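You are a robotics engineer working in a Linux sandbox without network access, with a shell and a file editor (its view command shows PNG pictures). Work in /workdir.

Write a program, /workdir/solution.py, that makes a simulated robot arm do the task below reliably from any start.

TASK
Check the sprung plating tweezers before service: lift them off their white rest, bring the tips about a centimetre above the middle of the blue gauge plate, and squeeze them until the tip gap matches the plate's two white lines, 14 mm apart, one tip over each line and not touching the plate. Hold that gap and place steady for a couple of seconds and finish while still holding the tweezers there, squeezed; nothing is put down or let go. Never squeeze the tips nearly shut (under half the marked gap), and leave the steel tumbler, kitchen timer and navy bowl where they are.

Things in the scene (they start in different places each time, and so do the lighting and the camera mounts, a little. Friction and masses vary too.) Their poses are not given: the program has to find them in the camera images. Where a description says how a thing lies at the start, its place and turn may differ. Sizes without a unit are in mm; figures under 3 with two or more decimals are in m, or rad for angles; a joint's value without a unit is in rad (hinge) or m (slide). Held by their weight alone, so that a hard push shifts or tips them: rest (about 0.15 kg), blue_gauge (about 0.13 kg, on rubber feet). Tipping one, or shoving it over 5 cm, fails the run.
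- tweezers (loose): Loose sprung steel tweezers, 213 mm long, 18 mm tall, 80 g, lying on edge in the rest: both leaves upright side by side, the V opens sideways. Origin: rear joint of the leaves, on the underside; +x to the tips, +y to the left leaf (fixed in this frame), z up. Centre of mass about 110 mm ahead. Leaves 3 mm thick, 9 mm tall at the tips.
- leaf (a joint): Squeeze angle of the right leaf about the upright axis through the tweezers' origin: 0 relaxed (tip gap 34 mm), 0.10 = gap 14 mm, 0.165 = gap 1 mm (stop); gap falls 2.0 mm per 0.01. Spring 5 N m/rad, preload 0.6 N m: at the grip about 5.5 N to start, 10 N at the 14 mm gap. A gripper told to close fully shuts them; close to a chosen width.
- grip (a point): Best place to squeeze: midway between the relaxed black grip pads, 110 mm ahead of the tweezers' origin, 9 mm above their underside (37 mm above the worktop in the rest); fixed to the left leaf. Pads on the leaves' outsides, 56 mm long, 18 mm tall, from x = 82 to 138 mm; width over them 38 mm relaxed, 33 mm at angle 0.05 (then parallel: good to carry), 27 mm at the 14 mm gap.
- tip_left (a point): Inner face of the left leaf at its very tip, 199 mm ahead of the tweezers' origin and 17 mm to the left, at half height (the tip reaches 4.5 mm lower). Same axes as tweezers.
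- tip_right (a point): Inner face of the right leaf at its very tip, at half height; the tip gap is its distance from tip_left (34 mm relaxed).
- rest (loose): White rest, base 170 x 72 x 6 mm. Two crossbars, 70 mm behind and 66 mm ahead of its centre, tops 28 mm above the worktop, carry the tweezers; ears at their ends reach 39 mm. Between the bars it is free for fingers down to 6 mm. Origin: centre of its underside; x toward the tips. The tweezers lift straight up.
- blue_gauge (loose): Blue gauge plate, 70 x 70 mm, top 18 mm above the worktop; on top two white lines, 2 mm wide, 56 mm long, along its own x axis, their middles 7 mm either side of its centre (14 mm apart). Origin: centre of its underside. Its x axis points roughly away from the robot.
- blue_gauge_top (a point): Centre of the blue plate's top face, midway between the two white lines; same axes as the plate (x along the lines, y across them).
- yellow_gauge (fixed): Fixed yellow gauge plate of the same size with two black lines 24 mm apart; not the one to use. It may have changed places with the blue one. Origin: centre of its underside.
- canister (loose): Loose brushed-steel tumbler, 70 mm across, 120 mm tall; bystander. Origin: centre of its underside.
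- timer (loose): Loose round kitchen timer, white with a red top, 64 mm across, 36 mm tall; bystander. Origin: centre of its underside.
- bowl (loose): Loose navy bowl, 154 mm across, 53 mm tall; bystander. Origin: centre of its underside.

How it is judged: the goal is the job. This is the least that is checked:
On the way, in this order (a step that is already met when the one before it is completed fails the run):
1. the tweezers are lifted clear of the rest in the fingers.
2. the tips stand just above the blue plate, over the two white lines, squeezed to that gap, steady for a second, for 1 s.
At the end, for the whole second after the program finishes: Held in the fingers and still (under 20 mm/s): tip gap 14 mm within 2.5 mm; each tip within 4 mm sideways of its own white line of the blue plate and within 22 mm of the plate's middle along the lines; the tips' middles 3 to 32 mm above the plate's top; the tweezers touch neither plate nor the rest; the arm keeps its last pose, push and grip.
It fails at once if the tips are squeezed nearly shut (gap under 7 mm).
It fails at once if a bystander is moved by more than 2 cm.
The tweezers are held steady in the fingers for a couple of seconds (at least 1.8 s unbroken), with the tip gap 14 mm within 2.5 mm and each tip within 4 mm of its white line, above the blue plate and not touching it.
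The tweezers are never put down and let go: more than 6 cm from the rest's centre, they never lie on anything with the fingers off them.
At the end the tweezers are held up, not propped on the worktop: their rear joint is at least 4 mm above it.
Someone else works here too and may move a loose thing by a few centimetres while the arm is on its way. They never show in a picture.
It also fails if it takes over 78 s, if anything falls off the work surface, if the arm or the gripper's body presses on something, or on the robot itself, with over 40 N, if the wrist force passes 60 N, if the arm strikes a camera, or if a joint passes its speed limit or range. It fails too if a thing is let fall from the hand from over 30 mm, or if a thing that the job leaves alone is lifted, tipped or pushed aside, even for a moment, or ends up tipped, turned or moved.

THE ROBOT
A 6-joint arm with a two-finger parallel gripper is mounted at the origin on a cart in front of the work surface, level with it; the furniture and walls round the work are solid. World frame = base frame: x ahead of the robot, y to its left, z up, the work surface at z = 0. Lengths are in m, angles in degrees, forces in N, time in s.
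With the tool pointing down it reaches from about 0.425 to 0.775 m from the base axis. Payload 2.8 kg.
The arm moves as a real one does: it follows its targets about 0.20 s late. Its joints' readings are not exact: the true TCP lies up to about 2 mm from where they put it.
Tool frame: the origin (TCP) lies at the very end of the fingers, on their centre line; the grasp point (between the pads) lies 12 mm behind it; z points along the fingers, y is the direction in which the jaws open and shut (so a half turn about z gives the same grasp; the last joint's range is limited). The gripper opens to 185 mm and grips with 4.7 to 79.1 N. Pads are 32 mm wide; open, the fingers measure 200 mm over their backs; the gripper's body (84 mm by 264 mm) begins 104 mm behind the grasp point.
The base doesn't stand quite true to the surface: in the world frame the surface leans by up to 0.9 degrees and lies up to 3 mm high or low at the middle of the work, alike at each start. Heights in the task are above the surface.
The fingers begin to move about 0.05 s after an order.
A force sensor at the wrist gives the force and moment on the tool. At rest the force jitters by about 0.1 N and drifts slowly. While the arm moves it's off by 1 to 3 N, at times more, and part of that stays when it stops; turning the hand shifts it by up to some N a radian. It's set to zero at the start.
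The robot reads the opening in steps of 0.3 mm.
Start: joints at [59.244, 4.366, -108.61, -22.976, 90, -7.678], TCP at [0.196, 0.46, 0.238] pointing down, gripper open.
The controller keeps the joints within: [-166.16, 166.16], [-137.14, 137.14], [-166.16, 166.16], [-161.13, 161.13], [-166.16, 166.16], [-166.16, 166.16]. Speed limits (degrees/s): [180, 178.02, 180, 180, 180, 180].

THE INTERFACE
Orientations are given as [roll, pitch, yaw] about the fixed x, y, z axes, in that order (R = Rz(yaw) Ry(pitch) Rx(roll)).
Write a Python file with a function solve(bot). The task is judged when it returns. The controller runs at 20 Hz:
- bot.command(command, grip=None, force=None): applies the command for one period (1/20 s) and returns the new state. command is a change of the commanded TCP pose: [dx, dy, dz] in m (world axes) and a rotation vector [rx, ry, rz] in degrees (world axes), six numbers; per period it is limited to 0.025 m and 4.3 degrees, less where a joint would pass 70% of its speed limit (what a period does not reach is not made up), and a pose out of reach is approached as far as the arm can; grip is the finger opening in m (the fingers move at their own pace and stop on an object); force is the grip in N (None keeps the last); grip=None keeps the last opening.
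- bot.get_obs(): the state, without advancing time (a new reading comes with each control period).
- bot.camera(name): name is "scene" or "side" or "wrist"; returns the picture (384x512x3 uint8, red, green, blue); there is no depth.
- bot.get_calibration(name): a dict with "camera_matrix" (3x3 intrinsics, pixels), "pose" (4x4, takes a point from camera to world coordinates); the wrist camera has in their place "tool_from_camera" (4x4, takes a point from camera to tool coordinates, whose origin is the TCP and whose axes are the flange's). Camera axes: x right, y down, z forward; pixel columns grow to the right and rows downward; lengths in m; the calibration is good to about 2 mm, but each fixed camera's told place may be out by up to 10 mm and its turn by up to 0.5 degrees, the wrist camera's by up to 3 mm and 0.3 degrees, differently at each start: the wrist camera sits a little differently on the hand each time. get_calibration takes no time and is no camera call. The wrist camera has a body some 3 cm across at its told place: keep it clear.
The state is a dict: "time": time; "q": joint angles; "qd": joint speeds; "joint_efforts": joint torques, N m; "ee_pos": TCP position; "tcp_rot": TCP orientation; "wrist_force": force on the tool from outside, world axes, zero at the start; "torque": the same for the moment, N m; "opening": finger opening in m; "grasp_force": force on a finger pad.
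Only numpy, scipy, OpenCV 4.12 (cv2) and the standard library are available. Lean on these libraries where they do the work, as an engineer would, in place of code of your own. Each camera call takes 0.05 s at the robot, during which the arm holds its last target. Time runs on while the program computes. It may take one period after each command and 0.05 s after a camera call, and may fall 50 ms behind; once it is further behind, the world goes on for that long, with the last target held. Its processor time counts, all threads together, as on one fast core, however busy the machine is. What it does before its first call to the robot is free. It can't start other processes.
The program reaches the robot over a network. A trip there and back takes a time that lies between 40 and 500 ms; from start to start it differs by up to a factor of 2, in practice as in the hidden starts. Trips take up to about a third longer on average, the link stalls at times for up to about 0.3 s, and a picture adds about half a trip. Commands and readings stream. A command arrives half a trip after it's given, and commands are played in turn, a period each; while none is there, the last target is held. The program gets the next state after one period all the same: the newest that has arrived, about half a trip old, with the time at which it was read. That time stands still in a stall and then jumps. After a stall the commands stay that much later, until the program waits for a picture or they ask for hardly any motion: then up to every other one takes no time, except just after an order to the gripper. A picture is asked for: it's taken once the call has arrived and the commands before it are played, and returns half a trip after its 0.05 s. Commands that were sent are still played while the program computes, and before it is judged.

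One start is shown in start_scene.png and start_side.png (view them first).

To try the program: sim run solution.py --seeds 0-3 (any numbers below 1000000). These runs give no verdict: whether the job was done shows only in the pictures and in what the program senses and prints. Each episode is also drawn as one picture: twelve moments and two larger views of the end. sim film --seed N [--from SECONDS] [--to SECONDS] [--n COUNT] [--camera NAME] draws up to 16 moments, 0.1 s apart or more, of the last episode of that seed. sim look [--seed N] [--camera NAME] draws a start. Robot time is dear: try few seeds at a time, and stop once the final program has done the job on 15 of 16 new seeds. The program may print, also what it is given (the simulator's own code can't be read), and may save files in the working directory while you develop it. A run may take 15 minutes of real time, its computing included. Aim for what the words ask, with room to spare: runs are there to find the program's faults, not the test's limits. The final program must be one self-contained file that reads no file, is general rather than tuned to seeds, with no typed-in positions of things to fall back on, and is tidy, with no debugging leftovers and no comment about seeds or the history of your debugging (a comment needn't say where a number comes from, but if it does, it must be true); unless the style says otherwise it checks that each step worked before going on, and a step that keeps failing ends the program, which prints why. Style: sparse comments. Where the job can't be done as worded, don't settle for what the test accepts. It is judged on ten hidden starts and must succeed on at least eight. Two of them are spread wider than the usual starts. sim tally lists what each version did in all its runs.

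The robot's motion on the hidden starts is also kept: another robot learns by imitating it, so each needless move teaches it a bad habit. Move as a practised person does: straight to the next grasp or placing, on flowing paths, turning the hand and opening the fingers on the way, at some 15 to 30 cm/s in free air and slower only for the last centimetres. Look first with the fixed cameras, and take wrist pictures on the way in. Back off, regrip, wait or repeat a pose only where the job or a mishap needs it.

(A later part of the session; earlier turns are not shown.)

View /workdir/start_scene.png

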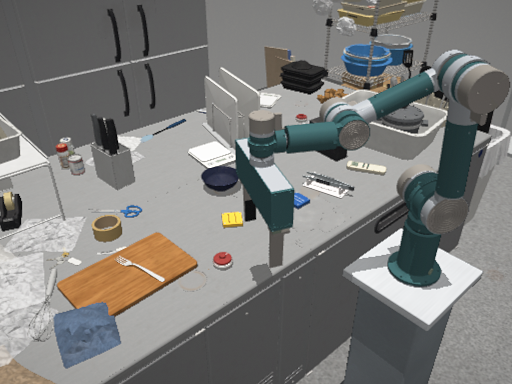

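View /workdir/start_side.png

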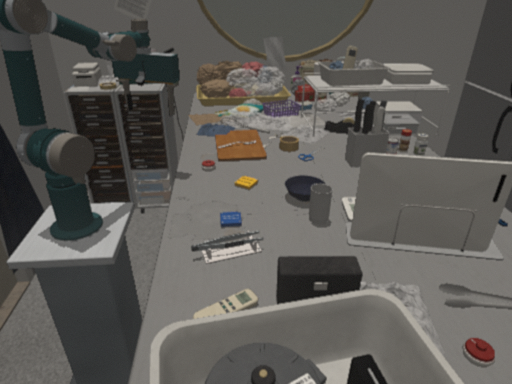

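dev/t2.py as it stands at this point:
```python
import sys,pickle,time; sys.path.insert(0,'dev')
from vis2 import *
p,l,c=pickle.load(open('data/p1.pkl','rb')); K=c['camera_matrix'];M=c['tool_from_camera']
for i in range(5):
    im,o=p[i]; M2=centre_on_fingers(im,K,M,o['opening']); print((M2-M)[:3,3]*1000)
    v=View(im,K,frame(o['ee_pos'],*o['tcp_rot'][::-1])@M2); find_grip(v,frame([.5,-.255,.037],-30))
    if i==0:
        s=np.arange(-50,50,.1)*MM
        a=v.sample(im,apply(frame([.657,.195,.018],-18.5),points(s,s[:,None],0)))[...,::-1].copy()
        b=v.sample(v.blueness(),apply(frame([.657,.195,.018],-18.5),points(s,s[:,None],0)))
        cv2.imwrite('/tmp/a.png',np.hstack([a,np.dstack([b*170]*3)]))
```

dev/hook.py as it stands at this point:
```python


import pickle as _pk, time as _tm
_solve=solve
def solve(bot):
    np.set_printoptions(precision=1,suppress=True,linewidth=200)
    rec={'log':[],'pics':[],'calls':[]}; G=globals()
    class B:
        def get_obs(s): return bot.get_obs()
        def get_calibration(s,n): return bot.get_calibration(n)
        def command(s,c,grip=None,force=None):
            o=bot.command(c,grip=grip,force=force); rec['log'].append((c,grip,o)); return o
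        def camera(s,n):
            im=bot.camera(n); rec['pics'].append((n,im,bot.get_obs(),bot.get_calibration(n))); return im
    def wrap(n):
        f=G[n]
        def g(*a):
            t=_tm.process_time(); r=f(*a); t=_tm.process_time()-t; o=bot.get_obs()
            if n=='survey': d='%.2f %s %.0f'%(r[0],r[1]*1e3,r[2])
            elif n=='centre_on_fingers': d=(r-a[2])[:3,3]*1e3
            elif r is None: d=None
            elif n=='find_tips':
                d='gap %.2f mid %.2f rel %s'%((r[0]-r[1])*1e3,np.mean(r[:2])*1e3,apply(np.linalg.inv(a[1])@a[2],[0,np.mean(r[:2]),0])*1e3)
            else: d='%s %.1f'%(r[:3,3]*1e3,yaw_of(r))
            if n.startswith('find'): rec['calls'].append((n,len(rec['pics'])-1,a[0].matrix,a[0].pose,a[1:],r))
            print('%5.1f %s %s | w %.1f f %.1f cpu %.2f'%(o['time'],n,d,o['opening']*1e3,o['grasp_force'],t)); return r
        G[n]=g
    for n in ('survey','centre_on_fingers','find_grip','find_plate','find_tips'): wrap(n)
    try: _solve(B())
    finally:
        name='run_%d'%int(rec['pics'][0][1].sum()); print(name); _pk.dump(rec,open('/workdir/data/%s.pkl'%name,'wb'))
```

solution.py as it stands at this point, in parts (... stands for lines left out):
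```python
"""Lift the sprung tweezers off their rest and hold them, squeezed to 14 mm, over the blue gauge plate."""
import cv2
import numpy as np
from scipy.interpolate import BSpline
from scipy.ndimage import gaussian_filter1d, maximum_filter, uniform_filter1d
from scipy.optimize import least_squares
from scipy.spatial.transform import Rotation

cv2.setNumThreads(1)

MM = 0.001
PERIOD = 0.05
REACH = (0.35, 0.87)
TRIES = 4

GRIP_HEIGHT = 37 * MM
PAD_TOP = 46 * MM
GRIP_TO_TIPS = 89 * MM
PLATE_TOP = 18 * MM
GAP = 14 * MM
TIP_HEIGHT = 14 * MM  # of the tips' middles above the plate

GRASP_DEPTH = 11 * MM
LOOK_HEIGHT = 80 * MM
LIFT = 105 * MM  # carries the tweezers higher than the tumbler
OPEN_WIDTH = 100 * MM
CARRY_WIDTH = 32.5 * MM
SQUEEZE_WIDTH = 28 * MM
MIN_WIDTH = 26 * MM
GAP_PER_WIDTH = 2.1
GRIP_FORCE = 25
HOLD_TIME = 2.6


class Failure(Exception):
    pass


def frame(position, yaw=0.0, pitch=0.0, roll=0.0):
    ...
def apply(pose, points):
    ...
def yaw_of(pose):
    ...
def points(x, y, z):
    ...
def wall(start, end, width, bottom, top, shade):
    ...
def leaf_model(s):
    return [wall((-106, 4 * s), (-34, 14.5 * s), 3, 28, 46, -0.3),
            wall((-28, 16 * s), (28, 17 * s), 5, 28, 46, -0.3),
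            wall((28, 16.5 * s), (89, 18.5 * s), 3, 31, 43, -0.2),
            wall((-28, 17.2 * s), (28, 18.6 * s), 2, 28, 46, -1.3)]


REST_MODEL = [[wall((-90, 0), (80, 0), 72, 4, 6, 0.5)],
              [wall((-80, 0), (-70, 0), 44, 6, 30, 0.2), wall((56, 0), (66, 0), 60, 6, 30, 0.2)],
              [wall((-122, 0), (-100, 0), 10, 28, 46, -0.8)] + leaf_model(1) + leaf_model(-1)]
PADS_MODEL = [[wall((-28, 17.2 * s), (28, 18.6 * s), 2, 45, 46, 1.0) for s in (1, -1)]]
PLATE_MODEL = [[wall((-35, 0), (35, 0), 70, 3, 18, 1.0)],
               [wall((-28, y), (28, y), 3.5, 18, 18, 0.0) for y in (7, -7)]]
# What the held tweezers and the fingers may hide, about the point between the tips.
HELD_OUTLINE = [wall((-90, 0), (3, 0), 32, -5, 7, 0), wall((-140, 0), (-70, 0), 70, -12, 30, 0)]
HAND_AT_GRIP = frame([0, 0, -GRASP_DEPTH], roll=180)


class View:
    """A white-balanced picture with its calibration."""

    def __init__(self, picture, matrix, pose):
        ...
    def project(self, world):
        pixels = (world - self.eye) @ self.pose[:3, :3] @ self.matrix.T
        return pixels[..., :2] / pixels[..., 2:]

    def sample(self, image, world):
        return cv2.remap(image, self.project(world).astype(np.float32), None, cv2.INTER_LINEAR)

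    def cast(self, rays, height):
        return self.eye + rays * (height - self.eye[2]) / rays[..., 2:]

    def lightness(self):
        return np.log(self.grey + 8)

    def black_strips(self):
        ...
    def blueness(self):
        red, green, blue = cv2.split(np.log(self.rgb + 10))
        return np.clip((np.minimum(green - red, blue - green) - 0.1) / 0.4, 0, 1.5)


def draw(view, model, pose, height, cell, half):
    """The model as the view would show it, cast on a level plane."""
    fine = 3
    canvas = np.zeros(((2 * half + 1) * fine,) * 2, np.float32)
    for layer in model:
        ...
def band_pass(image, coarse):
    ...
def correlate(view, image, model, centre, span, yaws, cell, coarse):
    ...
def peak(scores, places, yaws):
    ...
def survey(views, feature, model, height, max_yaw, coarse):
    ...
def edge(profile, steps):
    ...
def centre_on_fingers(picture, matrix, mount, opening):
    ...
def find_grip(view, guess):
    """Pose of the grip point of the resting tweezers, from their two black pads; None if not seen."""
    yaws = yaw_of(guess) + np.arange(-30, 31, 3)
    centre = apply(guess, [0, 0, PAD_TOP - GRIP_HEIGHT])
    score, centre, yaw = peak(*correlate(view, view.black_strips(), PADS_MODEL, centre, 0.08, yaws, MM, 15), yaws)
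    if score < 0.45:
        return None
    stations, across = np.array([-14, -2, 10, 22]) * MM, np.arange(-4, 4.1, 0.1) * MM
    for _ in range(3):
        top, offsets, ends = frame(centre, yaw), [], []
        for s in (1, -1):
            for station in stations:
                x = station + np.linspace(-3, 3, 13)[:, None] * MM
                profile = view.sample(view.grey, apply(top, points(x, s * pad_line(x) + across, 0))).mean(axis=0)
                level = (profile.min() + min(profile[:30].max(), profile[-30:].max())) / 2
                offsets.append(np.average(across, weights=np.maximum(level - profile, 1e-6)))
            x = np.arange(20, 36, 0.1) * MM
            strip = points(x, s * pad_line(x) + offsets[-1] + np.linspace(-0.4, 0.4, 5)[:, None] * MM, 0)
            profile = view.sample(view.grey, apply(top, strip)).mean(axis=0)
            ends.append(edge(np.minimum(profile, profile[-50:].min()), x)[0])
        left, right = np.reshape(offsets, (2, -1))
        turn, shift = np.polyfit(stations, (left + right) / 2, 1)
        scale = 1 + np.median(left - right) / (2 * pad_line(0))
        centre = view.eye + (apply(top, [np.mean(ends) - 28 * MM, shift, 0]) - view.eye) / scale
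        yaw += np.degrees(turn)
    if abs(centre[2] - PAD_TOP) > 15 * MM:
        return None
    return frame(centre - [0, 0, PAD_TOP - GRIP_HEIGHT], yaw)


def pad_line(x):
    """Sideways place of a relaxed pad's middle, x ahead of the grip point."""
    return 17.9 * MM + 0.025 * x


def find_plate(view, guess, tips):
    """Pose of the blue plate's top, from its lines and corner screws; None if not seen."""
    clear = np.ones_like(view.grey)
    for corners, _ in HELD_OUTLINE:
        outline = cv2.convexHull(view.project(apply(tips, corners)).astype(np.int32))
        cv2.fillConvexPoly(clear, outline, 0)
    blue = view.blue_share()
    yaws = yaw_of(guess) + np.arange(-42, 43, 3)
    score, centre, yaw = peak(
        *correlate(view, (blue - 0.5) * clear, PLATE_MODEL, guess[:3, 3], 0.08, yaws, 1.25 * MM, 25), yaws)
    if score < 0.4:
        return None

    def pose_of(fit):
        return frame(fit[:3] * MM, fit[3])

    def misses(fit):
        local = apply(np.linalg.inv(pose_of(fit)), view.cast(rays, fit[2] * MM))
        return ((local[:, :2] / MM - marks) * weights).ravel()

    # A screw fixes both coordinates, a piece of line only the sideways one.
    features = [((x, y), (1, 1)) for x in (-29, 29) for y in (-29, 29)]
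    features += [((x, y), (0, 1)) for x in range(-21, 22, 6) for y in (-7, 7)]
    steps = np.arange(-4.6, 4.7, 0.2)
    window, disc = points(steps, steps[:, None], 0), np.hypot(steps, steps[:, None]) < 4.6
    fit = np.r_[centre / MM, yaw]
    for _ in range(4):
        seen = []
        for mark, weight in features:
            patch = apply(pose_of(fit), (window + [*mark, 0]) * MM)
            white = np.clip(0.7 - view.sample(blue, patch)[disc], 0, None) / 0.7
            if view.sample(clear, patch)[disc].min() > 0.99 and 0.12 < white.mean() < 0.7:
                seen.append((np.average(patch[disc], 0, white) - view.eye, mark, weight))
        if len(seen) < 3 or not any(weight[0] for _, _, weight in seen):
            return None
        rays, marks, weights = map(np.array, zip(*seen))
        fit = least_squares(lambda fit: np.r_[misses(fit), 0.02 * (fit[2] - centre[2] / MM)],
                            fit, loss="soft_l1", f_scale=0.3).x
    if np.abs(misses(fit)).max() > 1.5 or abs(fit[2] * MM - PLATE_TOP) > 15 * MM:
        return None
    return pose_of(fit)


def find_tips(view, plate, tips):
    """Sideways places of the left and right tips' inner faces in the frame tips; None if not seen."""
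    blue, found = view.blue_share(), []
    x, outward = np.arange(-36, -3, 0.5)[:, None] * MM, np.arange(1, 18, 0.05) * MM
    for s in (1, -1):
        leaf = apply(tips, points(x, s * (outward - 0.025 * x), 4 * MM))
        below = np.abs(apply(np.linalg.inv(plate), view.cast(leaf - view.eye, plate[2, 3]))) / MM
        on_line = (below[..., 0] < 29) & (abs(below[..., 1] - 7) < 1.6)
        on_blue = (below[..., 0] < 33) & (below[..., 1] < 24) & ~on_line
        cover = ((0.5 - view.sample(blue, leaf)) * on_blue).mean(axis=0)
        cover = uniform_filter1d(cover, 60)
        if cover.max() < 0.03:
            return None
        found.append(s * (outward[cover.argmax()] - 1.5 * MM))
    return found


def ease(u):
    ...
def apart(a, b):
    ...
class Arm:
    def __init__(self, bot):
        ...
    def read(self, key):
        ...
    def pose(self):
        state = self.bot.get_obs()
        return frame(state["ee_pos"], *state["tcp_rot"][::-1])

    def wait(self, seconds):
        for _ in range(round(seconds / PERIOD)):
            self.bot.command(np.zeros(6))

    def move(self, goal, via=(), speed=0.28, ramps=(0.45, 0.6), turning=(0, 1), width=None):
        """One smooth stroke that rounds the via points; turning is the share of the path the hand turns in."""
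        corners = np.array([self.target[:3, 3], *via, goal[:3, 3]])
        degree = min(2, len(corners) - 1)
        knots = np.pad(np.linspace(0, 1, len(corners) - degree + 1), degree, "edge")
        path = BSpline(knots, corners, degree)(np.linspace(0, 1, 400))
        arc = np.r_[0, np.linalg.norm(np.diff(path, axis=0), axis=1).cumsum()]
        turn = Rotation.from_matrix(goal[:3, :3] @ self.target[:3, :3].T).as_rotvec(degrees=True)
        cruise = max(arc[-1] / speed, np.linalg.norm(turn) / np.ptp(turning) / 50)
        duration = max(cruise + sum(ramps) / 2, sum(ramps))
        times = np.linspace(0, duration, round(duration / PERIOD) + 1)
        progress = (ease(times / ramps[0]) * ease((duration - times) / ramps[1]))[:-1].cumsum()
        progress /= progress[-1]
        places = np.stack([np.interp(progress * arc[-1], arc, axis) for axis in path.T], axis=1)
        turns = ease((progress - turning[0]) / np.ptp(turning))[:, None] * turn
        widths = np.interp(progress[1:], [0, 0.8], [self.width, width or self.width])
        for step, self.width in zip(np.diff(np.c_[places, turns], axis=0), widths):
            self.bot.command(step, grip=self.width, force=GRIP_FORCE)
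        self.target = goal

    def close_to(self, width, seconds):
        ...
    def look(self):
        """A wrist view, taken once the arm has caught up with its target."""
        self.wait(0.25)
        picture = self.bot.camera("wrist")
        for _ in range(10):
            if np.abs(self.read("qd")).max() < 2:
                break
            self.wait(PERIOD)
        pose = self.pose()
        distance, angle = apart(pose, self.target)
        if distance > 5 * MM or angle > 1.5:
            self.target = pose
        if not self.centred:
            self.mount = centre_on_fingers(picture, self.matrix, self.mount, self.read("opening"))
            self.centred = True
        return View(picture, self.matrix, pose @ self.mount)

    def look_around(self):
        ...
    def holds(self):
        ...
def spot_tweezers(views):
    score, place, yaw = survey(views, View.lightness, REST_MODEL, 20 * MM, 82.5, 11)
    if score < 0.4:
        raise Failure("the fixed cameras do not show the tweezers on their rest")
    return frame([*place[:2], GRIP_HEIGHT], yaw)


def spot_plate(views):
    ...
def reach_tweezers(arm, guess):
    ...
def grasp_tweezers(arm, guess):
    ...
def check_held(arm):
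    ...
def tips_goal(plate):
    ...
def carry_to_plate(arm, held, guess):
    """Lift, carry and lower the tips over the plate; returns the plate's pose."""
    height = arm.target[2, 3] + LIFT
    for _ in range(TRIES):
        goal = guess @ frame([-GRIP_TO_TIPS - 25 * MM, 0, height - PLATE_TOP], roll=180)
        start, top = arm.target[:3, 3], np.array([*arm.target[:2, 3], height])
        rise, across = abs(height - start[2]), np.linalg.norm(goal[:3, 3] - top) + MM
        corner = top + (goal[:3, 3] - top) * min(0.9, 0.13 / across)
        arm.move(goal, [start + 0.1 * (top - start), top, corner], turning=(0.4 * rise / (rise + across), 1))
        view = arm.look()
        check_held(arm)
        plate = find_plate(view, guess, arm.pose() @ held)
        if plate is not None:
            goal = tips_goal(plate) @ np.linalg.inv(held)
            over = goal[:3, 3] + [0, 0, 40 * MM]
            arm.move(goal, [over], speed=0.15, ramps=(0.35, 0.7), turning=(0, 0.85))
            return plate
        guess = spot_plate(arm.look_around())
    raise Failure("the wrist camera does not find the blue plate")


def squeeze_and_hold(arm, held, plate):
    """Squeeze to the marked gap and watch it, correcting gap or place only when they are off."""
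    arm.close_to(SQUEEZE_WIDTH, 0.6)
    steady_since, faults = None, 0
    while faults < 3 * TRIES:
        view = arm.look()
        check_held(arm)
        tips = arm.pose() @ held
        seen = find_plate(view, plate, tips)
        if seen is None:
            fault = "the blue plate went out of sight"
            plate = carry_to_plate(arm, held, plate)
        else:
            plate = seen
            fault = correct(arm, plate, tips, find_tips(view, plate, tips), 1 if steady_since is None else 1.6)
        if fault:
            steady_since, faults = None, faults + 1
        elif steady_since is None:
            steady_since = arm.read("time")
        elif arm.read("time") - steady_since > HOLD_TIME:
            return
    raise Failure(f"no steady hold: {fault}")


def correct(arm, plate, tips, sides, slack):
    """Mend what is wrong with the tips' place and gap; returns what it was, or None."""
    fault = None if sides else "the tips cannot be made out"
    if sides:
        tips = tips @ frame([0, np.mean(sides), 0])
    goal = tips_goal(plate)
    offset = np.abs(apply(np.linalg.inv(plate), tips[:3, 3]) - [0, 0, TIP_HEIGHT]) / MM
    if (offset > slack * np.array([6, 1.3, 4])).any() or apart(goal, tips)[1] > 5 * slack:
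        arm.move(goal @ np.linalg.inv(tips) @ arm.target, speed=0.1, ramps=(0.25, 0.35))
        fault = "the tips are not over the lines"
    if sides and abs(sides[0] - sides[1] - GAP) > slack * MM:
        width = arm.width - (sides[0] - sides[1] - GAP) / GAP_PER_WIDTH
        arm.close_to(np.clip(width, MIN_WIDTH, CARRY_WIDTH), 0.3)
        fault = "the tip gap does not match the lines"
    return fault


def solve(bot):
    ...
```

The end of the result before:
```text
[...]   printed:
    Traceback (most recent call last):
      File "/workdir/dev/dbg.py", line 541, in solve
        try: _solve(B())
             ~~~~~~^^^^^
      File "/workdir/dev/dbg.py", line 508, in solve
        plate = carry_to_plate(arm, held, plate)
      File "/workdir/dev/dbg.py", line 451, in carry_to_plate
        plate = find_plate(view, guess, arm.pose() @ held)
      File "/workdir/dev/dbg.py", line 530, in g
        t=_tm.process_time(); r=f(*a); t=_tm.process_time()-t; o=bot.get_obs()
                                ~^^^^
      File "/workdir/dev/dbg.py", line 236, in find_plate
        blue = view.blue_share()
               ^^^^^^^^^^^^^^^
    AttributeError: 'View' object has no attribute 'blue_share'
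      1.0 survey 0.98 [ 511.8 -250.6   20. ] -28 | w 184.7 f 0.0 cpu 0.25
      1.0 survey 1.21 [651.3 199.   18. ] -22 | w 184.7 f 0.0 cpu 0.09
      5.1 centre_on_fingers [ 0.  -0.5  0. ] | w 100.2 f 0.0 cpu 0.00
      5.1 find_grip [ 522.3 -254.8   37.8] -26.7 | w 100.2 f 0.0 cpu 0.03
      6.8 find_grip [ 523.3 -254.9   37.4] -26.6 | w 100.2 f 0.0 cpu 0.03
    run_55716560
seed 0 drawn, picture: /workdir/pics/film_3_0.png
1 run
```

```bash
cd /workdir; python3 - <<'E'
s=open('solution.py').read()
s=s.replace('''0.4, 0, 1.5)
''','''0.4, 0, 1.5)

    def blue_share(self):
        """Blueness relative to the nearby plate, alike in light and shadow."""
        blue = self.blueness()
        plate = cv2.morphologyEx(cv2.blur(blue, (3, 3)), cv2.MORPH_CLOSE, np.ones((23, 23)))
        return np.minimum(blue / np.maximum(plate, max(0.3, 0.55 * plate.max())), 1)
''')
open('solution.py','w').write(s)
E
python3 - <<'E'
import pickle
from solution import *
r=pickle.load(open('data/run_55716560.pkl','rb'))
n,im,o,c=r['pics'][-1]; P=frame(o['ee_pos'],*o['tcp_rot'][::-1]); v=View(im,c['camera_matrix'],P@c['tool_from_camera'])
p=find_plate(v,frame([.651,.199,.018],-22),P@frame([.089,0,-.011],roll=180)); print(p,yaw_of(p))
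print(find_tips(v,p,P@frame([.089,0,-.011],roll=180)))
cv2.imwrite('/tmp/a.png',np.hstack([x[1][...,::-1] for x in r['pics'][2:]]))
for c,g,o in r['log'][95::3]: print(round(o['time'],2),g,o['ee_pos'].round(4),round(o['opening'],4),round(o['grasp_force'],1),o['wrist_force'].round(1))
E
cat solution.py dev/hook.py > dev/dbg.py; sim run dev/dbg.py --seeds 0
```

View /tmp/a.png

```text
seed 0: ran (21.67 s, 0.68 s of it while the program computed)
  peaks (forces smoothed over 0.04 s; joint_speed as a share of its limit): {'wrist_N': 2.49, 'joint_speed': 0.23}
  printed:
      1.0 survey 0.98 [ 511.8 -250.6   20. ] -28 | w 184.7 f 0.0 cpu 0.26
      1.0 survey 1.21 [651.3 199.   18. ] -22 | w 184.7 f 0.0 cpu 0.09
      5.1 centre_on_fingers [ 0.  -0.5  0. ] | w 100.2 f 0.0 cpu 0.00
      5.1 find_grip [ 522.3 -254.8   37.8] -26.7 | w 100.2 f 0.0 cpu 0.03
      6.8 find_grip [ 523.3 -254.9   37.4] -26.6 | w 100.2 f 0.0 cpu 0.03
     11.1 find_plate None | w 32.8 f 7.3 cpu 0.04
     12.1 survey 1.20 [651.1 199.   18. ] -22 | w 32.8 f 7.3 cpu 0.11
     13.8 find_plate None | w 32.8 f 7.3 cpu 0.03
     14.8 survey 1.20 [651.1 199.   18. ] -22 | w 32.8 f 7.3 cpu 0.10
     16.5 find_plate None | w 32.8 f 7.3 cpu 0.04
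     17.5 survey 1.20 [651.1 199.   18. ] -22 | w 32.8 f 7.3 cpu 0.11
     19.3 find_plate None | w 32.8 f 7.3 cpu 0.03
     20.2 survey 1.20 [651.2 199.   18. ] -22 | w 32.8 f 7.3 cpu 0.10
    Stopped: the wrist camera does not find the blue plate.
    run_55716560
seed 0 drawn, picture: /workdir/pics/film_4_0.png
1 run
Traceback (most recent call last):
  File "<stdin>", line 5, in <module>
  File "/workdir/solution.py", line 51, in yaw_of
    return np.degrees(np.arctan2(pose[1, 0], pose[0, 0]))
                                 ~~~~^^^^^^
TypeError: 'NoneType' object is not subscriptable
```

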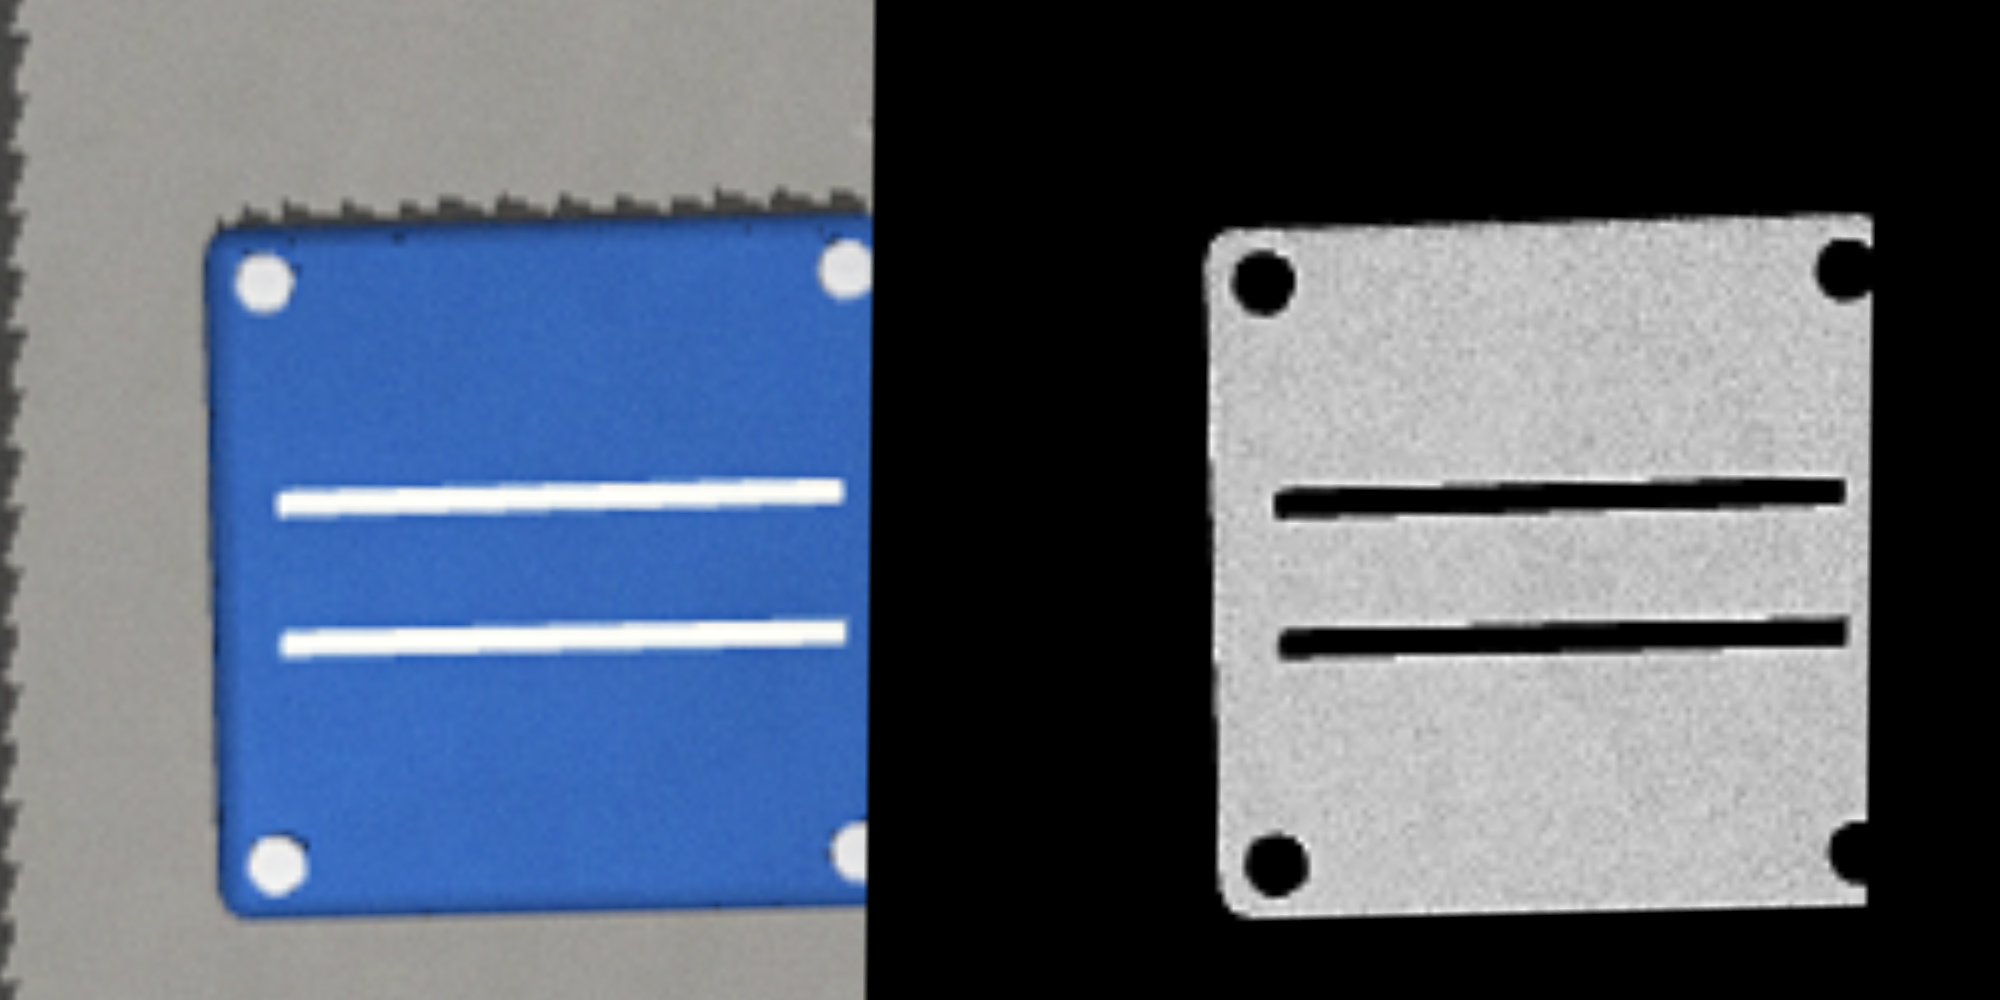

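```bash
cd /workdir; python3 - <<'E'
import pickle
src=open('solution.py').read().replace("    if score < 0.4:\n        return None","    print(score,centre,yaw)").replace("        if len(seen) < 3","        print(fit,[s[1] for s in seen])\n        if len(seen) < 3").replace("    if np.abs(misses(fit))","    print(misses(fit).round(2))\n    if np.abs(misses(fit))")
exec(src)
r=pickle.load(open('data/run_55716560.pkl','rb'))
n,im,o,c=r['pics'][4]; P=frame(o['ee_pos'],*o['tcp_rot'][::-1]); v=View(im,c['camera_matrix'],P@c['tool_from_camera'])
p=find_plate(v,frame([.651,.199,.018],-22),P@frame([.089,0,-.011],roll=180)); print(p)
t=[x[1][...,::-1] for x in r['pics'][2:5]]+[np.dstack([(v.blue_share()*255).astype('u1')]*3)]
cv2.imwrite('/tmp/a.png',cv2.resize(np.vstack([np.hstack(t[:2]),np.hstack(t[2:])]),None,fx=1.5,fy=1.5))
for c,g,o in r['log'][95:175:3]: print(round(o['time'],2),g,o['ee_pos'].round(4),round(o['opening'],4),round(o['grasp_force'],1),o['wrist_force'].round(1))
E
```

View /tmp/a.png

```text
0.6438573 [0.651   0.20525 0.018  ] -19.0
[651.   205.25  18.   -19.  ] [(9, -7), (9, 7), (15, -7), (15, 7), (21, -7), (21, 7)]
None
6.31 None [ 0.5211 -0.2563  0.0344] 0.1002 0.0 [ 3.8 -6.9 -0.5]
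6.94 0.07570000000000002 [ 0.523  -0.2547  0.0281] 0.1002 0.0 [ 4.1 -6.4  0.1]
7.08 0.0568 [ 0.5227 -0.2545  0.0277] 0.1002 0.0 [ 4.3 -6.5 -0. ]
7.23 0.043300000000000005 [ 0.5226 -0.2544  0.0276] 0.0861 0.0 [ 4.2 -6.4  0.1]
7.37 0.0352 [ 0.5225 -0.2544  0.0276] 0.068 0.0 [ 4.2 -6.4 -0. ]
7.54 0.0325 [ 0.5225 -0.2544  0.0275] 0.0487 0.0 [ 4.3 -6.3  0.1]
7.69 None [ 0.5225 -0.2544  0.0275] 0.0381 5.3 [ 4.6 -6.2  0.1]
7.84 0.0325 [ 0.5225 -0.2544  0.0275] 0.0334 6.9 [ 4.4 -6.5  0.1]
7.99 0.0325 [ 0.5225 -0.2544  0.0275] 0.0328 7.3 [ 4.4 -6.6  0. ]
8.12 0.0325 [ 0.5225 -0.2544  0.0275] 0.0328 7.4 [ 4.3 -6.4  0. ]
8.28 0.0325 [ 0.5225 -0.2543  0.0275] 0.0328 7.4 [ 4.4 -6.5 -0.2]
8.44 0.0325 [ 0.5191 -0.2522  0.033 ] 0.0328 7.3 [ 3.5 -6.6 -2.7]
8.6 0.0325 [ 0.5189 -0.2521  0.06  ] 0.0328 7.3 [ 4.4 -7.6 -2.3]
8.72 0.0325 [ 0.5208 -0.2482  0.091 ] 0.0328 7.3 [ 5.  -8.2  0.4]
8.9 0.0325 [ 0.5265 -0.2198  0.1243] 0.0328 7.3 [ 4.8 -8.4  1.1]
9.03 0.0325 [ 0.5284 -0.1875  0.1312] 0.0328 7.3 [ 4.3 -7.1  0.6]
9.19 0.0325 [ 0.5282 -0.1404  0.1308] 0.0328 7.3 [ 4.3 -7.3 -1.6]
9.35 0.0325 [ 0.53   -0.0962  0.131 ] 0.0328 7.3 [ 4.6 -6.6 -1. ]
9.45 0.0325 [ 0.5313 -0.0683  0.131 ] 0.0328 7.3 [ 4.4 -6.4 -0.1]
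9.62 0.0325 [ 0.5335 -0.0195  0.1311] 0.0328 7.3 [ 6.  -6.5 -0.3]
9.79 0.0325 [0.5337 0.0255 0.1312] 0.0328 7.3 [ 3.5 -5.9 -0.8]
9.94 0.0325 [0.5364 0.065  0.1325] 0.0328 7.3 [ 4.  -5.7 -1.4]
10.09 0.0325 [0.5383 0.1061 0.1324] 0.0328 7.3 [ 4.8 -6.3 -0.8]
10.24 0.0325 [0.5403 0.1477 0.1324] 0.0328 7.3 [ 3.1 -5.1 -0.3]
10.4 None [0.5421 0.189  0.1324] 0.0328 7.3 [ 3.9 -5.1 -0.5]
10.54 None [0.5432 0.2173 0.1324] 0.0328 7.3 [ 5.  -5.6 -0.4]
12.2 0.0325 [0.5457 0.2418 0.1325] 0.0328 7.3 [ 4.3 -6.2 -0.9]
```

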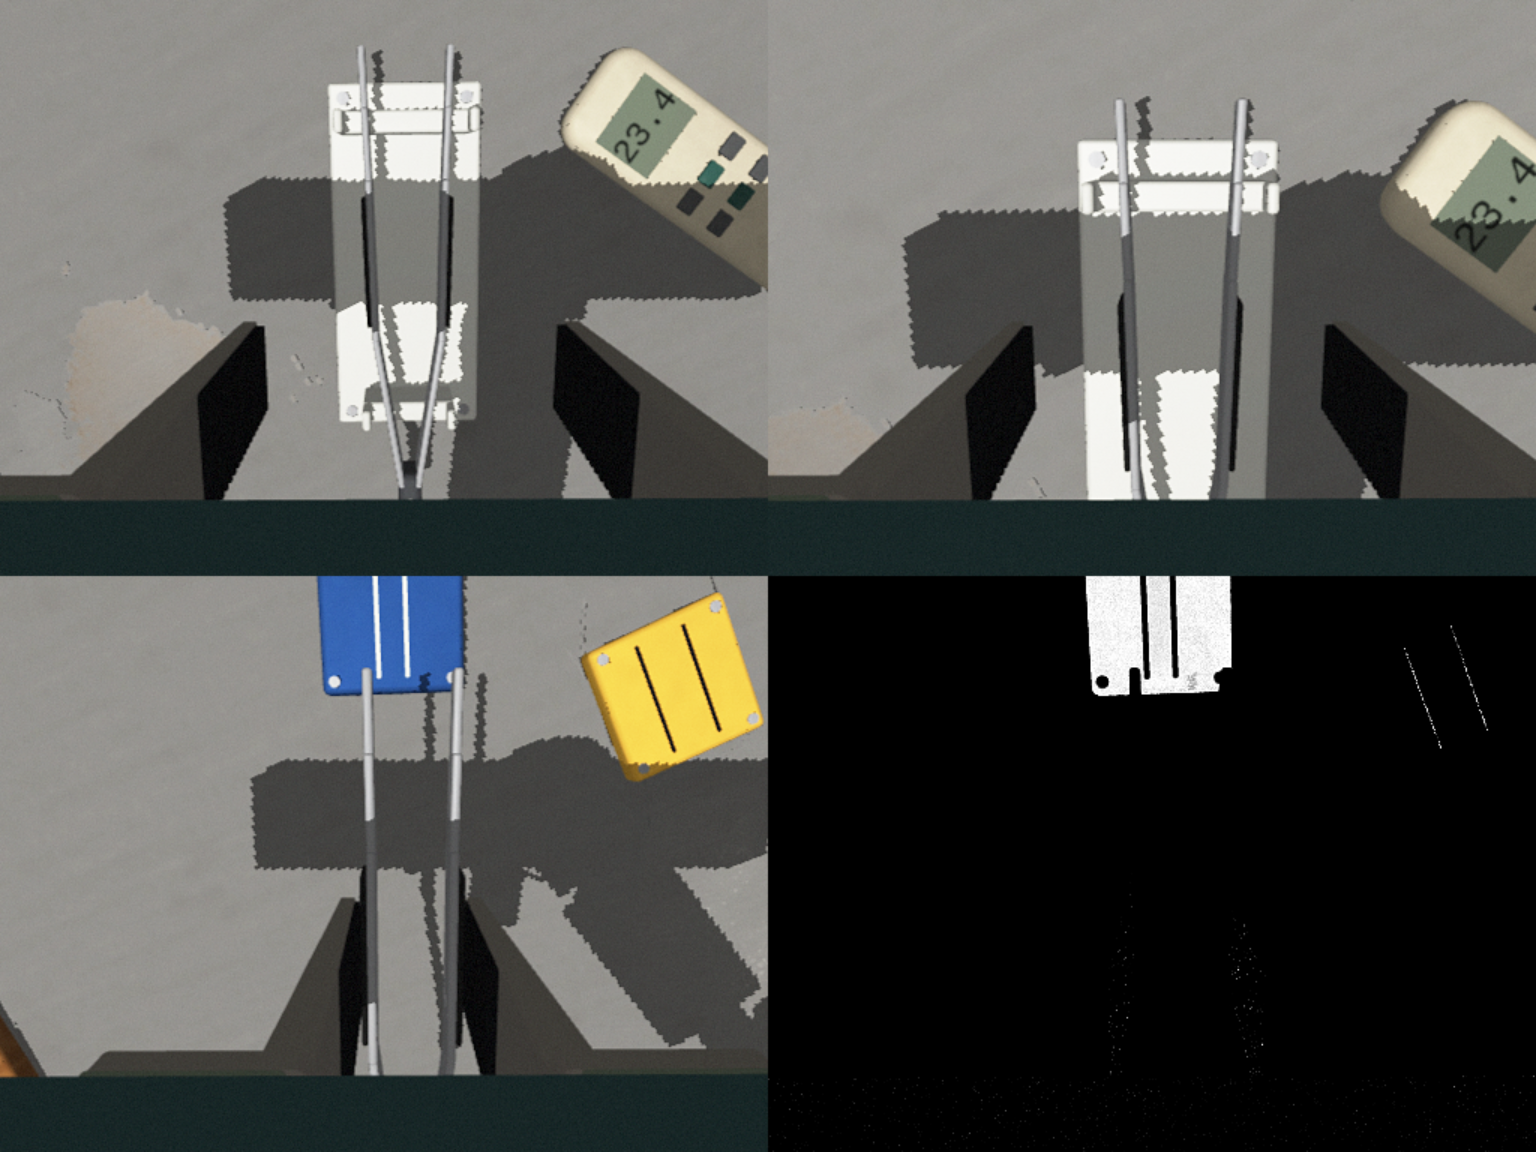

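```bash
cd /workdir; python3 - <<'E'
s=open('solution.py').read()
a,b=s.index('def find_plate'),s.index('def find_tips')
s=s[:a]+'''def plate_edges(view, rays, pose):
    """How far (mm) inside the plate's outline each ray falls, and how far outside its lines and screws."""
    def local(depth):
        return np.abs((view.cast(rays, pose[2, 3] - depth) - pose[:3, 3]) @ pose[:3, :2]).T / MM

    outline = 35 - np.minimum(local(3 * MM).max(axis=0), local(14 * MM).max(axis=0))
    x, y = local(0)
    lines = np.maximum(abs(y - 7) - 1, x - 28)
    screws = np.hypot(x - 29, y - 29) - 2.8
    return outline, np.minimum(lines, screws)


def find_plate(view, guess, tips, width):
    """Pose of the blue plate's top, seen past the held tweezers; None if not seen."""
    clear = np.ones_like(view.grey)
    leaf = (GAP + GAP_PER_WIDTH * (width - SQUEEZE_WIDTH)) / 2 / MM + 1.5
    hiding = [wall((-90, s * (width / 2 / MM - 3)), (3, s * leaf), 6, -5, 7, 0) for s in (1, -1)]
    for corners, shade in hiding + [wall((-140, 0), (-70, 0), 70, -12, 30, 0)]:
        cv2.fillConvexPoly(clear, cv2.convexHull(view.project(apply(tips, corners)).round().astype(np.int32)), shade)
    blue = view.blue_share()
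    yaws = yaw_of(guess) + np.arange(-42, 43, 3)
    score, centre, yaw = peak(
        *correlate(view, (blue - 0.5) * clear, PLATE_MODEL, guess[:3, 3], 0.08, yaws, 1.25 * MM, 25), yaws)
    if score < 0.35:
        return None

    def misses(fit):
        outline, marks = plate_edges(view, rays, frame(fit[:3] * MM, fit[3]))
        model = expit((outline - fit[4]) / soft) * expit((marks - fit[5]) / soft)
        return np.r_[model - shown, fit[4:]]

    rows, columns = np.nonzero(clear * cv2.dilate(cv2.medianBlur(blue, 5), np.ones((17, 17))) > 0.5)
    all_rays = view.rays(columns, rows)
    fit = np.r_[centre / MM, yaw, 0, 0.3]  # the last two are how far brighter surroundings bleed into the blue
    for soft, band, stride in ((0.5, 3, 5), (0.2, 1, 2)):
        edges = plate_edges(view, all_rays, frame(fit[:3] * MM, fit[3]))
        near = np.flatnonzero(np.abs(edges).min(axis=0) < band)[::stride]
        if len(near) < 100:
            return None
        rays, shown = all_rays[near], blue[rows[near], columns[near]]
        fit = least_squares(misses, fit, loss="soft_l1", f_scale=0.3, ftol=1e-4).x
    if np.abs(misses(fit)).mean() > 0.2 or abs(fit[2] * MM - PLATE_TOP) > 15 * MM:
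        return None
    return frame(fit[:3] * MM, fit[3])


'''+s[b:]
s=s.replace("from scipy.spatial.transform import Rotation\n","from scipy.spatial.transform import Rotation\nfrom scipy.special import expit\n")
s=s.replace('''    def cast(self''','''    def rays(self, columns, rows):
        return points(columns, rows, 1) @ np.linalg.inv(self.matrix).T @ self.pose[:3, :3].T

    def cast(self''')
a=s.index('# What the held tweezers');b=s.index('HAND_AT_GRIP =');s=s[:a]+s[b:]
s=s.replace("find_plate(view, guess, arm.pose() @ held)","find_plate(view, guess, arm.pose() @ held, arm.width)").replace("find_plate(view, plate, tips)","find_plate(view, plate, tips, arm.width)")
s=s.replace("[-GRIP_TO_TIPS - 25 * MM, 0, height","[-GRIP_TO_TIPS, 0, height")
s=s.replace("top, corner], turning=(0.4","top, corner], ramps=(0.7, 0.6),\n                 turning=(0.4")
open('solution.py','w').write(s)
E
python3 - <<'E'
import pickle,time
exec(open('solution.py').read().replace("    if np.abs(misses(fit))","    print(score,fit.round(2),np.abs(misses(fit)).mean(),len(near))\n    if np.abs(misses(fit))"))
r=pickle.load(open('data/run_55716560.pkl','rb'))
p,l,c=pickle.load(open('data/p1.pkl','rb'))
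for n,im,o,c in r['pics'][4:]+[('wrist',*p[0],c)]:
  if n=='wrist':
    P=frame(o['ee_pos'],*o['tcp_rot'][::-1]); v=View(im,c['camera_matrix'],P@c['tool_from_camera']);t=time.time()
    p=find_plate(v,frame([.651,.199,.018],-22),P@frame([.089,0,-.011],roll=180),.0325); print(time.time()-t)
E
```

```text
0.6769899 [ 6.6510e+02  2.0047e+02  1.9510e+01 -1.9690e+01  2.4000e-01  4.5000e-01] 0.0892131023442618 660
0.07576131820678711
0.662503 [ 6.6481e+02  1.9961e+02  1.9030e+01 -1.9800e+01  3.0000e-01  4.7000e-01] 0.09035269083458607 673
0.06869363784790039
0.6626505 [ 6.6480e+02  1.9955e+02  1.9300e+01 -1.9850e+01  3.1000e-01  4.6000e-01] 0.0940212401484268 667
0.07070112228393555
0.66275465 [ 6.6487e+02  1.9951e+02  1.8530e+01 -1.9810e+01  2.5000e-01  4.8000e-01] 0.08614879179303352 676
0.07327961921691895
0.76679116 [ 6.6464e+02  1.9892e+02  1.9310e+01 -1.9840e+01  2.9000e-01  4.4000e-01] 0.09224925917784624 909
0.09042954444885254
```

```bash
cd /workdir; cat solution.py dev/hook.py > dev/dbg.py; sim run dev/dbg.py --seeds 0-1
```

```text
seed 0: ran (19.83 s, 0.69 s of it while the program computed)
  peaks (forces smoothed over 0.04 s; joint_speed as a share of its limit): {'wrist_N': 2.09, 'joint_speed': 0.23}
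  printed:
      1.0 survey 0.98 [ 511.8 -250.6   20. ] -28 | w 184.7 f 0.0 cpu 0.31
      1.0 survey 1.21 [651.3 199.   18. ] -22 | w 184.7 f 0.0 cpu 0.11
      5.1 centre_on_fingers [ 0.  -0.5  0. ] | w 100.2 f 0.0 cpu 0.01
      5.1 find_grip [ 522.3 -254.8   37.8] -26.7 | w 100.2 f 0.0 cpu 0.03
      6.8 find_grip [ 523.3 -254.9   37.4] -26.6 | w 100.2 f 0.0 cpu 0.03
     11.2 find_plate [665.2 200.8  18.8] -19.9 | w 32.8 f 7.3 cpu 0.07
     13.6 find_plate [664.5 199.3  19.2] -19.8 | w 28.4 f 10.6 cpu 0.10
     13.6 find_tips gap 15.60 mid 0.05 rel [ 0.7  2.4 15. ] | w 28.4 f 10.6 cpu 0.01
     15.2 find_plate [664.9 199.3  20.2] -19.8 | w 27.5 f 11.0 cpu 0.07
     15.2 find_tips gap 14.10 mid 0.25 rel [-0.8 -0.2 12.3] | w 27.5 f 11.0 cpu 0.00
     16.1 find_plate [664.6 199.3  19.4] -19.8 | w 27.5 f 11.0 cpu 0.07
     16.1 find_tips gap 14.10 mid 0.25 rel [-0.5 -0.  13.4] | w 27.5 f 11.0 cpu 0.00
     16.8 find_plate [664.6 199.3  19.5] -19.9 | w 27.5 f 11.0 cpu 0.08
     16.8 find_tips gap 14.10 mid 0.25 rel [-0.5 -0.  13.3] | w 27.5 f 11.0 cpu 0.01
     17.6 find_plate [664.6 199.3  19.4] -19.8 | w 27.5 f 11.0 cpu 0.08
     17.6 find_tips gap 14.10 mid 0.25 rel [-0.5 -0.  13.4] | w 27.5 f 11.0 cpu 0.01
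     18.4 find_plate [664.6 199.3  19.5] -19.8 | w 27.5 f 11.0 cpu 0.08
     18.4 find_tips gap 14.10 mid 0.25 rel [-0.5 -0.  13.3] | w 27.5 f 11.0 cpu 0.01
    Done: holding the tweezers over the blue plate at the marked gap.
    run_55716560
seed 1: ran (16.44 s, 0.84 s of it while the program computed)
  peaks (forces smoothed over 0.04 s; joint_speed as a share of its limit): {'wrist_N': 2.17, 'joint_speed': 0.49}
  printed:
      0.7 survey 0.77 [575. -90.  20.] 42 | w 184.7 f 0.0 cpu 0.28
      0.8 survey 0.80 [517.5  75.   18. ] -2 | w 184.7 f 0.0 cpu 0.10
      4.3 centre_on_fingers [ 0.   2.3 -0.4] | w 100.2 f 0.0 cpu 0.00
      4.3 find_grip [572.  -83.1  36.9] 44.3 | w 100.2 f 0.0 cpu 0.02
      5.7 find_grip [572.  -81.7  37.1] 44.1 | w 100.2 f 0.0 cpu 0.03
      8.9 find_plate [514.4  85.4  18.8] 1.6 | w 32.8 f 7.6 cpu 0.06
     11.1 find_plate [514.1  85.3  19. ] 1.6 | w 28.4 f 10.5 cpu 0.08
     11.1 find_tips gap 15.40 mid -0.55 rel [ 0.8 -0.  14.9] | w 28.4 f 10.5 cpu 0.01
     12.0 find_plate [514.6  85.3  19. ] 1.7 | w 27.5 f 10.8 cpu 0.08
     12.0 find_tips gap 14.40 mid -0.55 rel [ 0.2 -0.  14.8] | w 27.5 f 10.8 cpu 0.00
     12.6 find_plate [514.6  85.3  19. ] 1.6 | w 27.5 f 10.8 cpu 0.08
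     12.6 find_tips gap 14.40 mid -0.55 rel [ 0.2 -0.  14.7] | w 27.5 f 10.8 cpu 0.01
     13.2 find_plate [514.6  85.4  19.1] 1.7 | w 27.5 f 10.8 cpu 0.09
     13.2 find_tips gap 14.40 mid -0.55 rel [ 0.2 -0.1 14.6] | w 27.5 f 10.8 cpu 0.00
     13.8 find_plate [514.6  85.4  19.1] 1.7 | w 27.5 f 10.8 cpu 0.07
     13.8 find_tips gap 14.40 mid -0.55 rel [ 0.2 -0.1 14.7] | w 27.5 f 10.8 cpu 0.01
     14.4 find_plate [514.6  85.3  19.2] 1.7 | w 27.5 f 10.8 cpu 0.08
     14.4 find_tips gap 14.40 mid -0.55 rel [ 0.2 -0.  14.6] | w 27.5 f 10.8 cpu 0.01
     15.1 find_plate [514.6  85.3  19.2] 1.6 | w 27.5 f 10.8 cpu 0.09
     15.1 find_tips gap 14.40 mid -0.55 rel [ 0.2 -0.1 14.6] | w 27.5 f 10.8 cpu 0.00
    Done: holding the tweezers over the blue plate at the marked gap.
    run_59823073
seed 0 drawn, picture: /workdir/pics/film_6_0.png
seed 1 drawn, picture: /workdir/pics/film_6_1.png
2 run
```

```bash
cd /workdir; cat > dev/ends.py <<'E'
# last wrist picture of each run, and the same rectified at the height of the tips' tops with marks at +-7 and +-10 mm
import sys,pickle; sys.path.insert(0,'.')
from solution import *
T=[]
for n in sys.argv[1:]:
    r=pickle.load(open(f'data/run_{n}.pkl','rb')); c=[c for c in r['calls'] if c[0]=='find_plate'][-1]
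    im=r['pics'][c[1]][1]; v=View(im,c[2],c[3]); tips=c[4][1]
    x=np.linspace(18,-46,384)[:,None]*MM; y=np.linspace(20,-20,401)*MM
    a=v.sample(im,apply(tips,points(x,y,4*MM))).copy()
    for k in (7,-7,10,-10): cv2.line(a,(200+k*10,110),(200+k*10,135),(255,0,0))
    T.append(np.hstack([im,a])[...,::-1])
if len(T)%2: T.append(0*T[0])
cv2.imwrite('/tmp/a.png',np.vstack([np.hstack(T[i:i+2]) for i in range(0,len(T),2)]))
E
python3 dev/ends.py 55716560 59823073
```

View /tmp/a.png

View /workdir/pics/film_6_1.png

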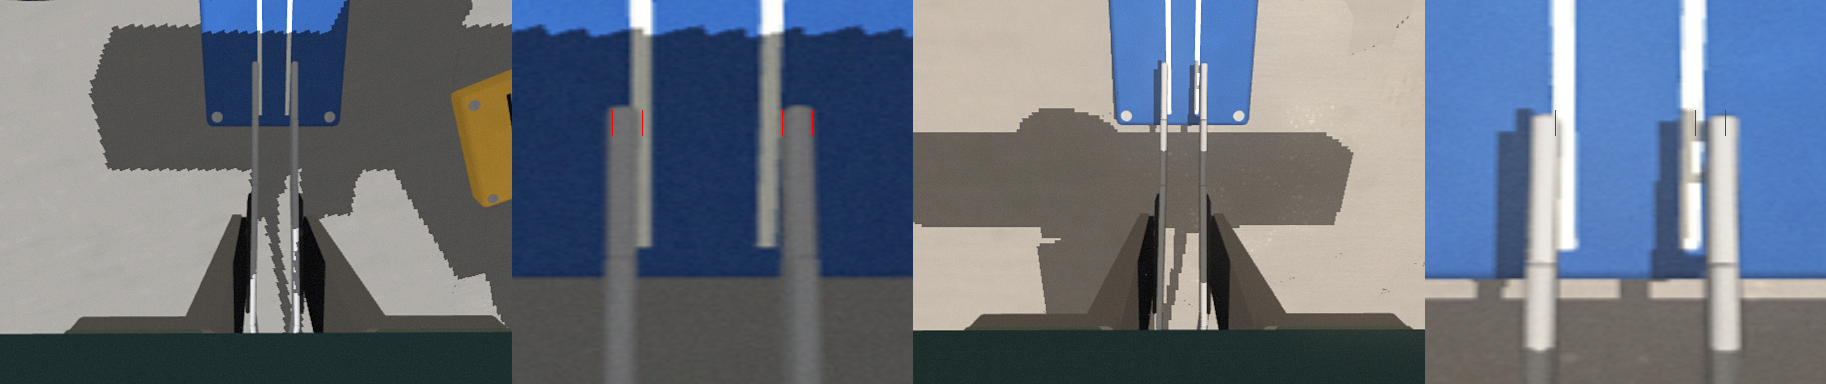

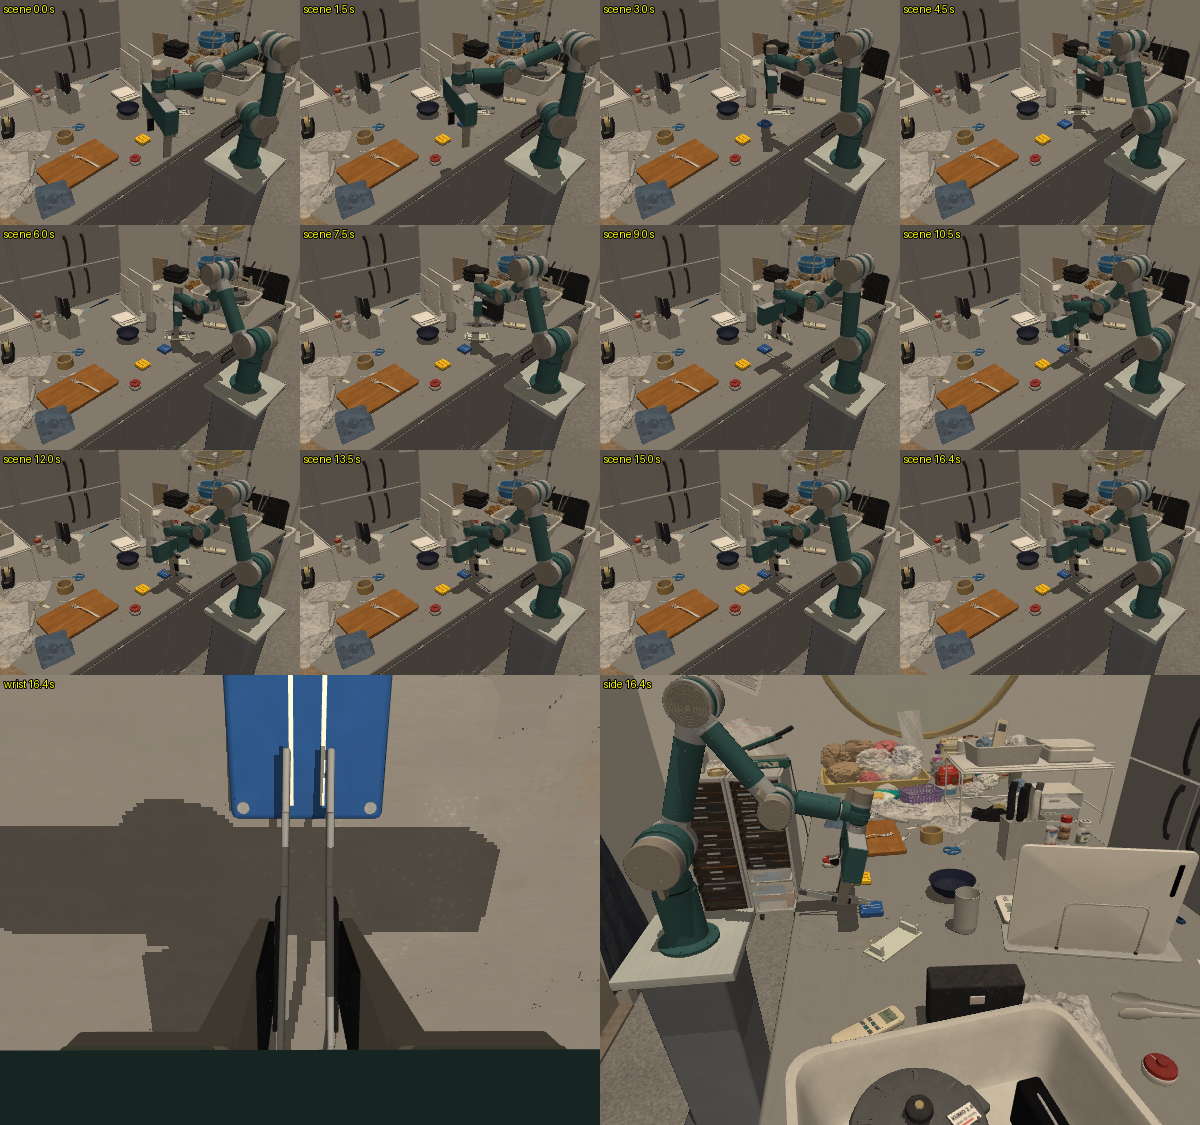

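```bash
cd /workdir; python3 - <<'E'
s=open('solution.py').read()
s=s.replace('''        cover = uniform_filter1d(cover, 60)
        if cover.max() < 0.03:
            return None
        found.append(s * (outward[cover.argmax()] - 1.5 * MM))
''','''        # A leaf's outer edge has steel on one side and blue on the other.
        step = np.correlate(cover, np.repeat([1, -1], 50) / 50, "same")
        if step.max() < 0.3:
            return None
        found.append(s * (outward[step.argmax()] - LEAF_THICKNESS))
''').replace(", uniform_filter1d","").replace("np.arange(1, 18, 0.05)","np.arange(2, 19, 0.05)")
s=s.replace("PLATE_TOP = 18","LEAF_THICKNESS = 3 * MM\nPLATE_TOP = 18",1)
s=s.replace("SQUEEZE_WIDTH = 28","SQUEEZE_WIDTH = 27").replace("MIN_WIDTH = 26 *","MIN_WIDTH = 25.5 *").replace("HOLD_TIME = 2.6","HOLD_TIME = 2.1")
s=s.replace("self.wait(0.25)","self.wait(0.3)").replace("ramps=(0.45, 0.6)","ramps=(0.45, 0.8)").replace("ramps=(0.7, 0.6)","ramps=(0.7, 0.8)")
s=s.replace("[6, 1.3, 4]","[6, 1.5, 4]").replace("else 1.6)","else 1.4)")
open('solution.py','w').write(s)
h=open('dev/hook.py').read()
h=h.replace("            print('%5.1f","            if not(n=='find_plate' and r is not None and a[3]<.03): print('%5.1f")
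open('dev/hook.py','w').write(h)
E
cat > dev/replay.py <<'E'
import sys,pickle,glob
src=open('solution.py').read()
src=src.replace("    if score < 0.45:","    print('  grip score %.2f'%score)\n    if score < 0.45:").replace("    if np.abs(misses(fit))","    print('  plate %.2f'%score,fit,'%.2f'%np.abs(misses(fit)).mean(),len(near))\n    if np.abs(misses(fit))").replace("        if step.max()","        print('  step %.2f'%step.max(),end='')\n        if step.max()")
exec(src); np.set_printoptions(precision=2,suppress=True)
for n in sys.argv[1:]:
    r=pickle.load(open(f'data/run_{n}.pkl','rb')); print(n)
    for f,i,K,P,a,res in r['calls'][:5]:
        x=globals()[f](View(r['pics'][i][1],K,P),*a)
        if f=='find_tips': print(' tips',x and np.array(x)*1e3)
E
python3 dev/replay.py 55716560 59823073
```

```text
55716560
  grip score 0.90
  grip score 0.89
  plate 0.79 [665.12 200.84  19.37 -19.83   0.27   0.44] 0.09 924
  plate 0.73 [664.53 199.32  19.22 -19.84   0.03   0.23] 0.07 1573
  step 0.65  step 0.58 tips [ 8.  -7.9]
59823073
  grip score 0.77
  grip score 0.80
  plate 0.73 [514.44  85.43  18.62   1.67   0.34   0.41] 0.09 772
  plate 0.71 [514.04  85.33  18.64   1.64   0.31   0.29] 0.11 1515
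  step 0.38  step 0.66 tips [ 7.25 -8.65]
```

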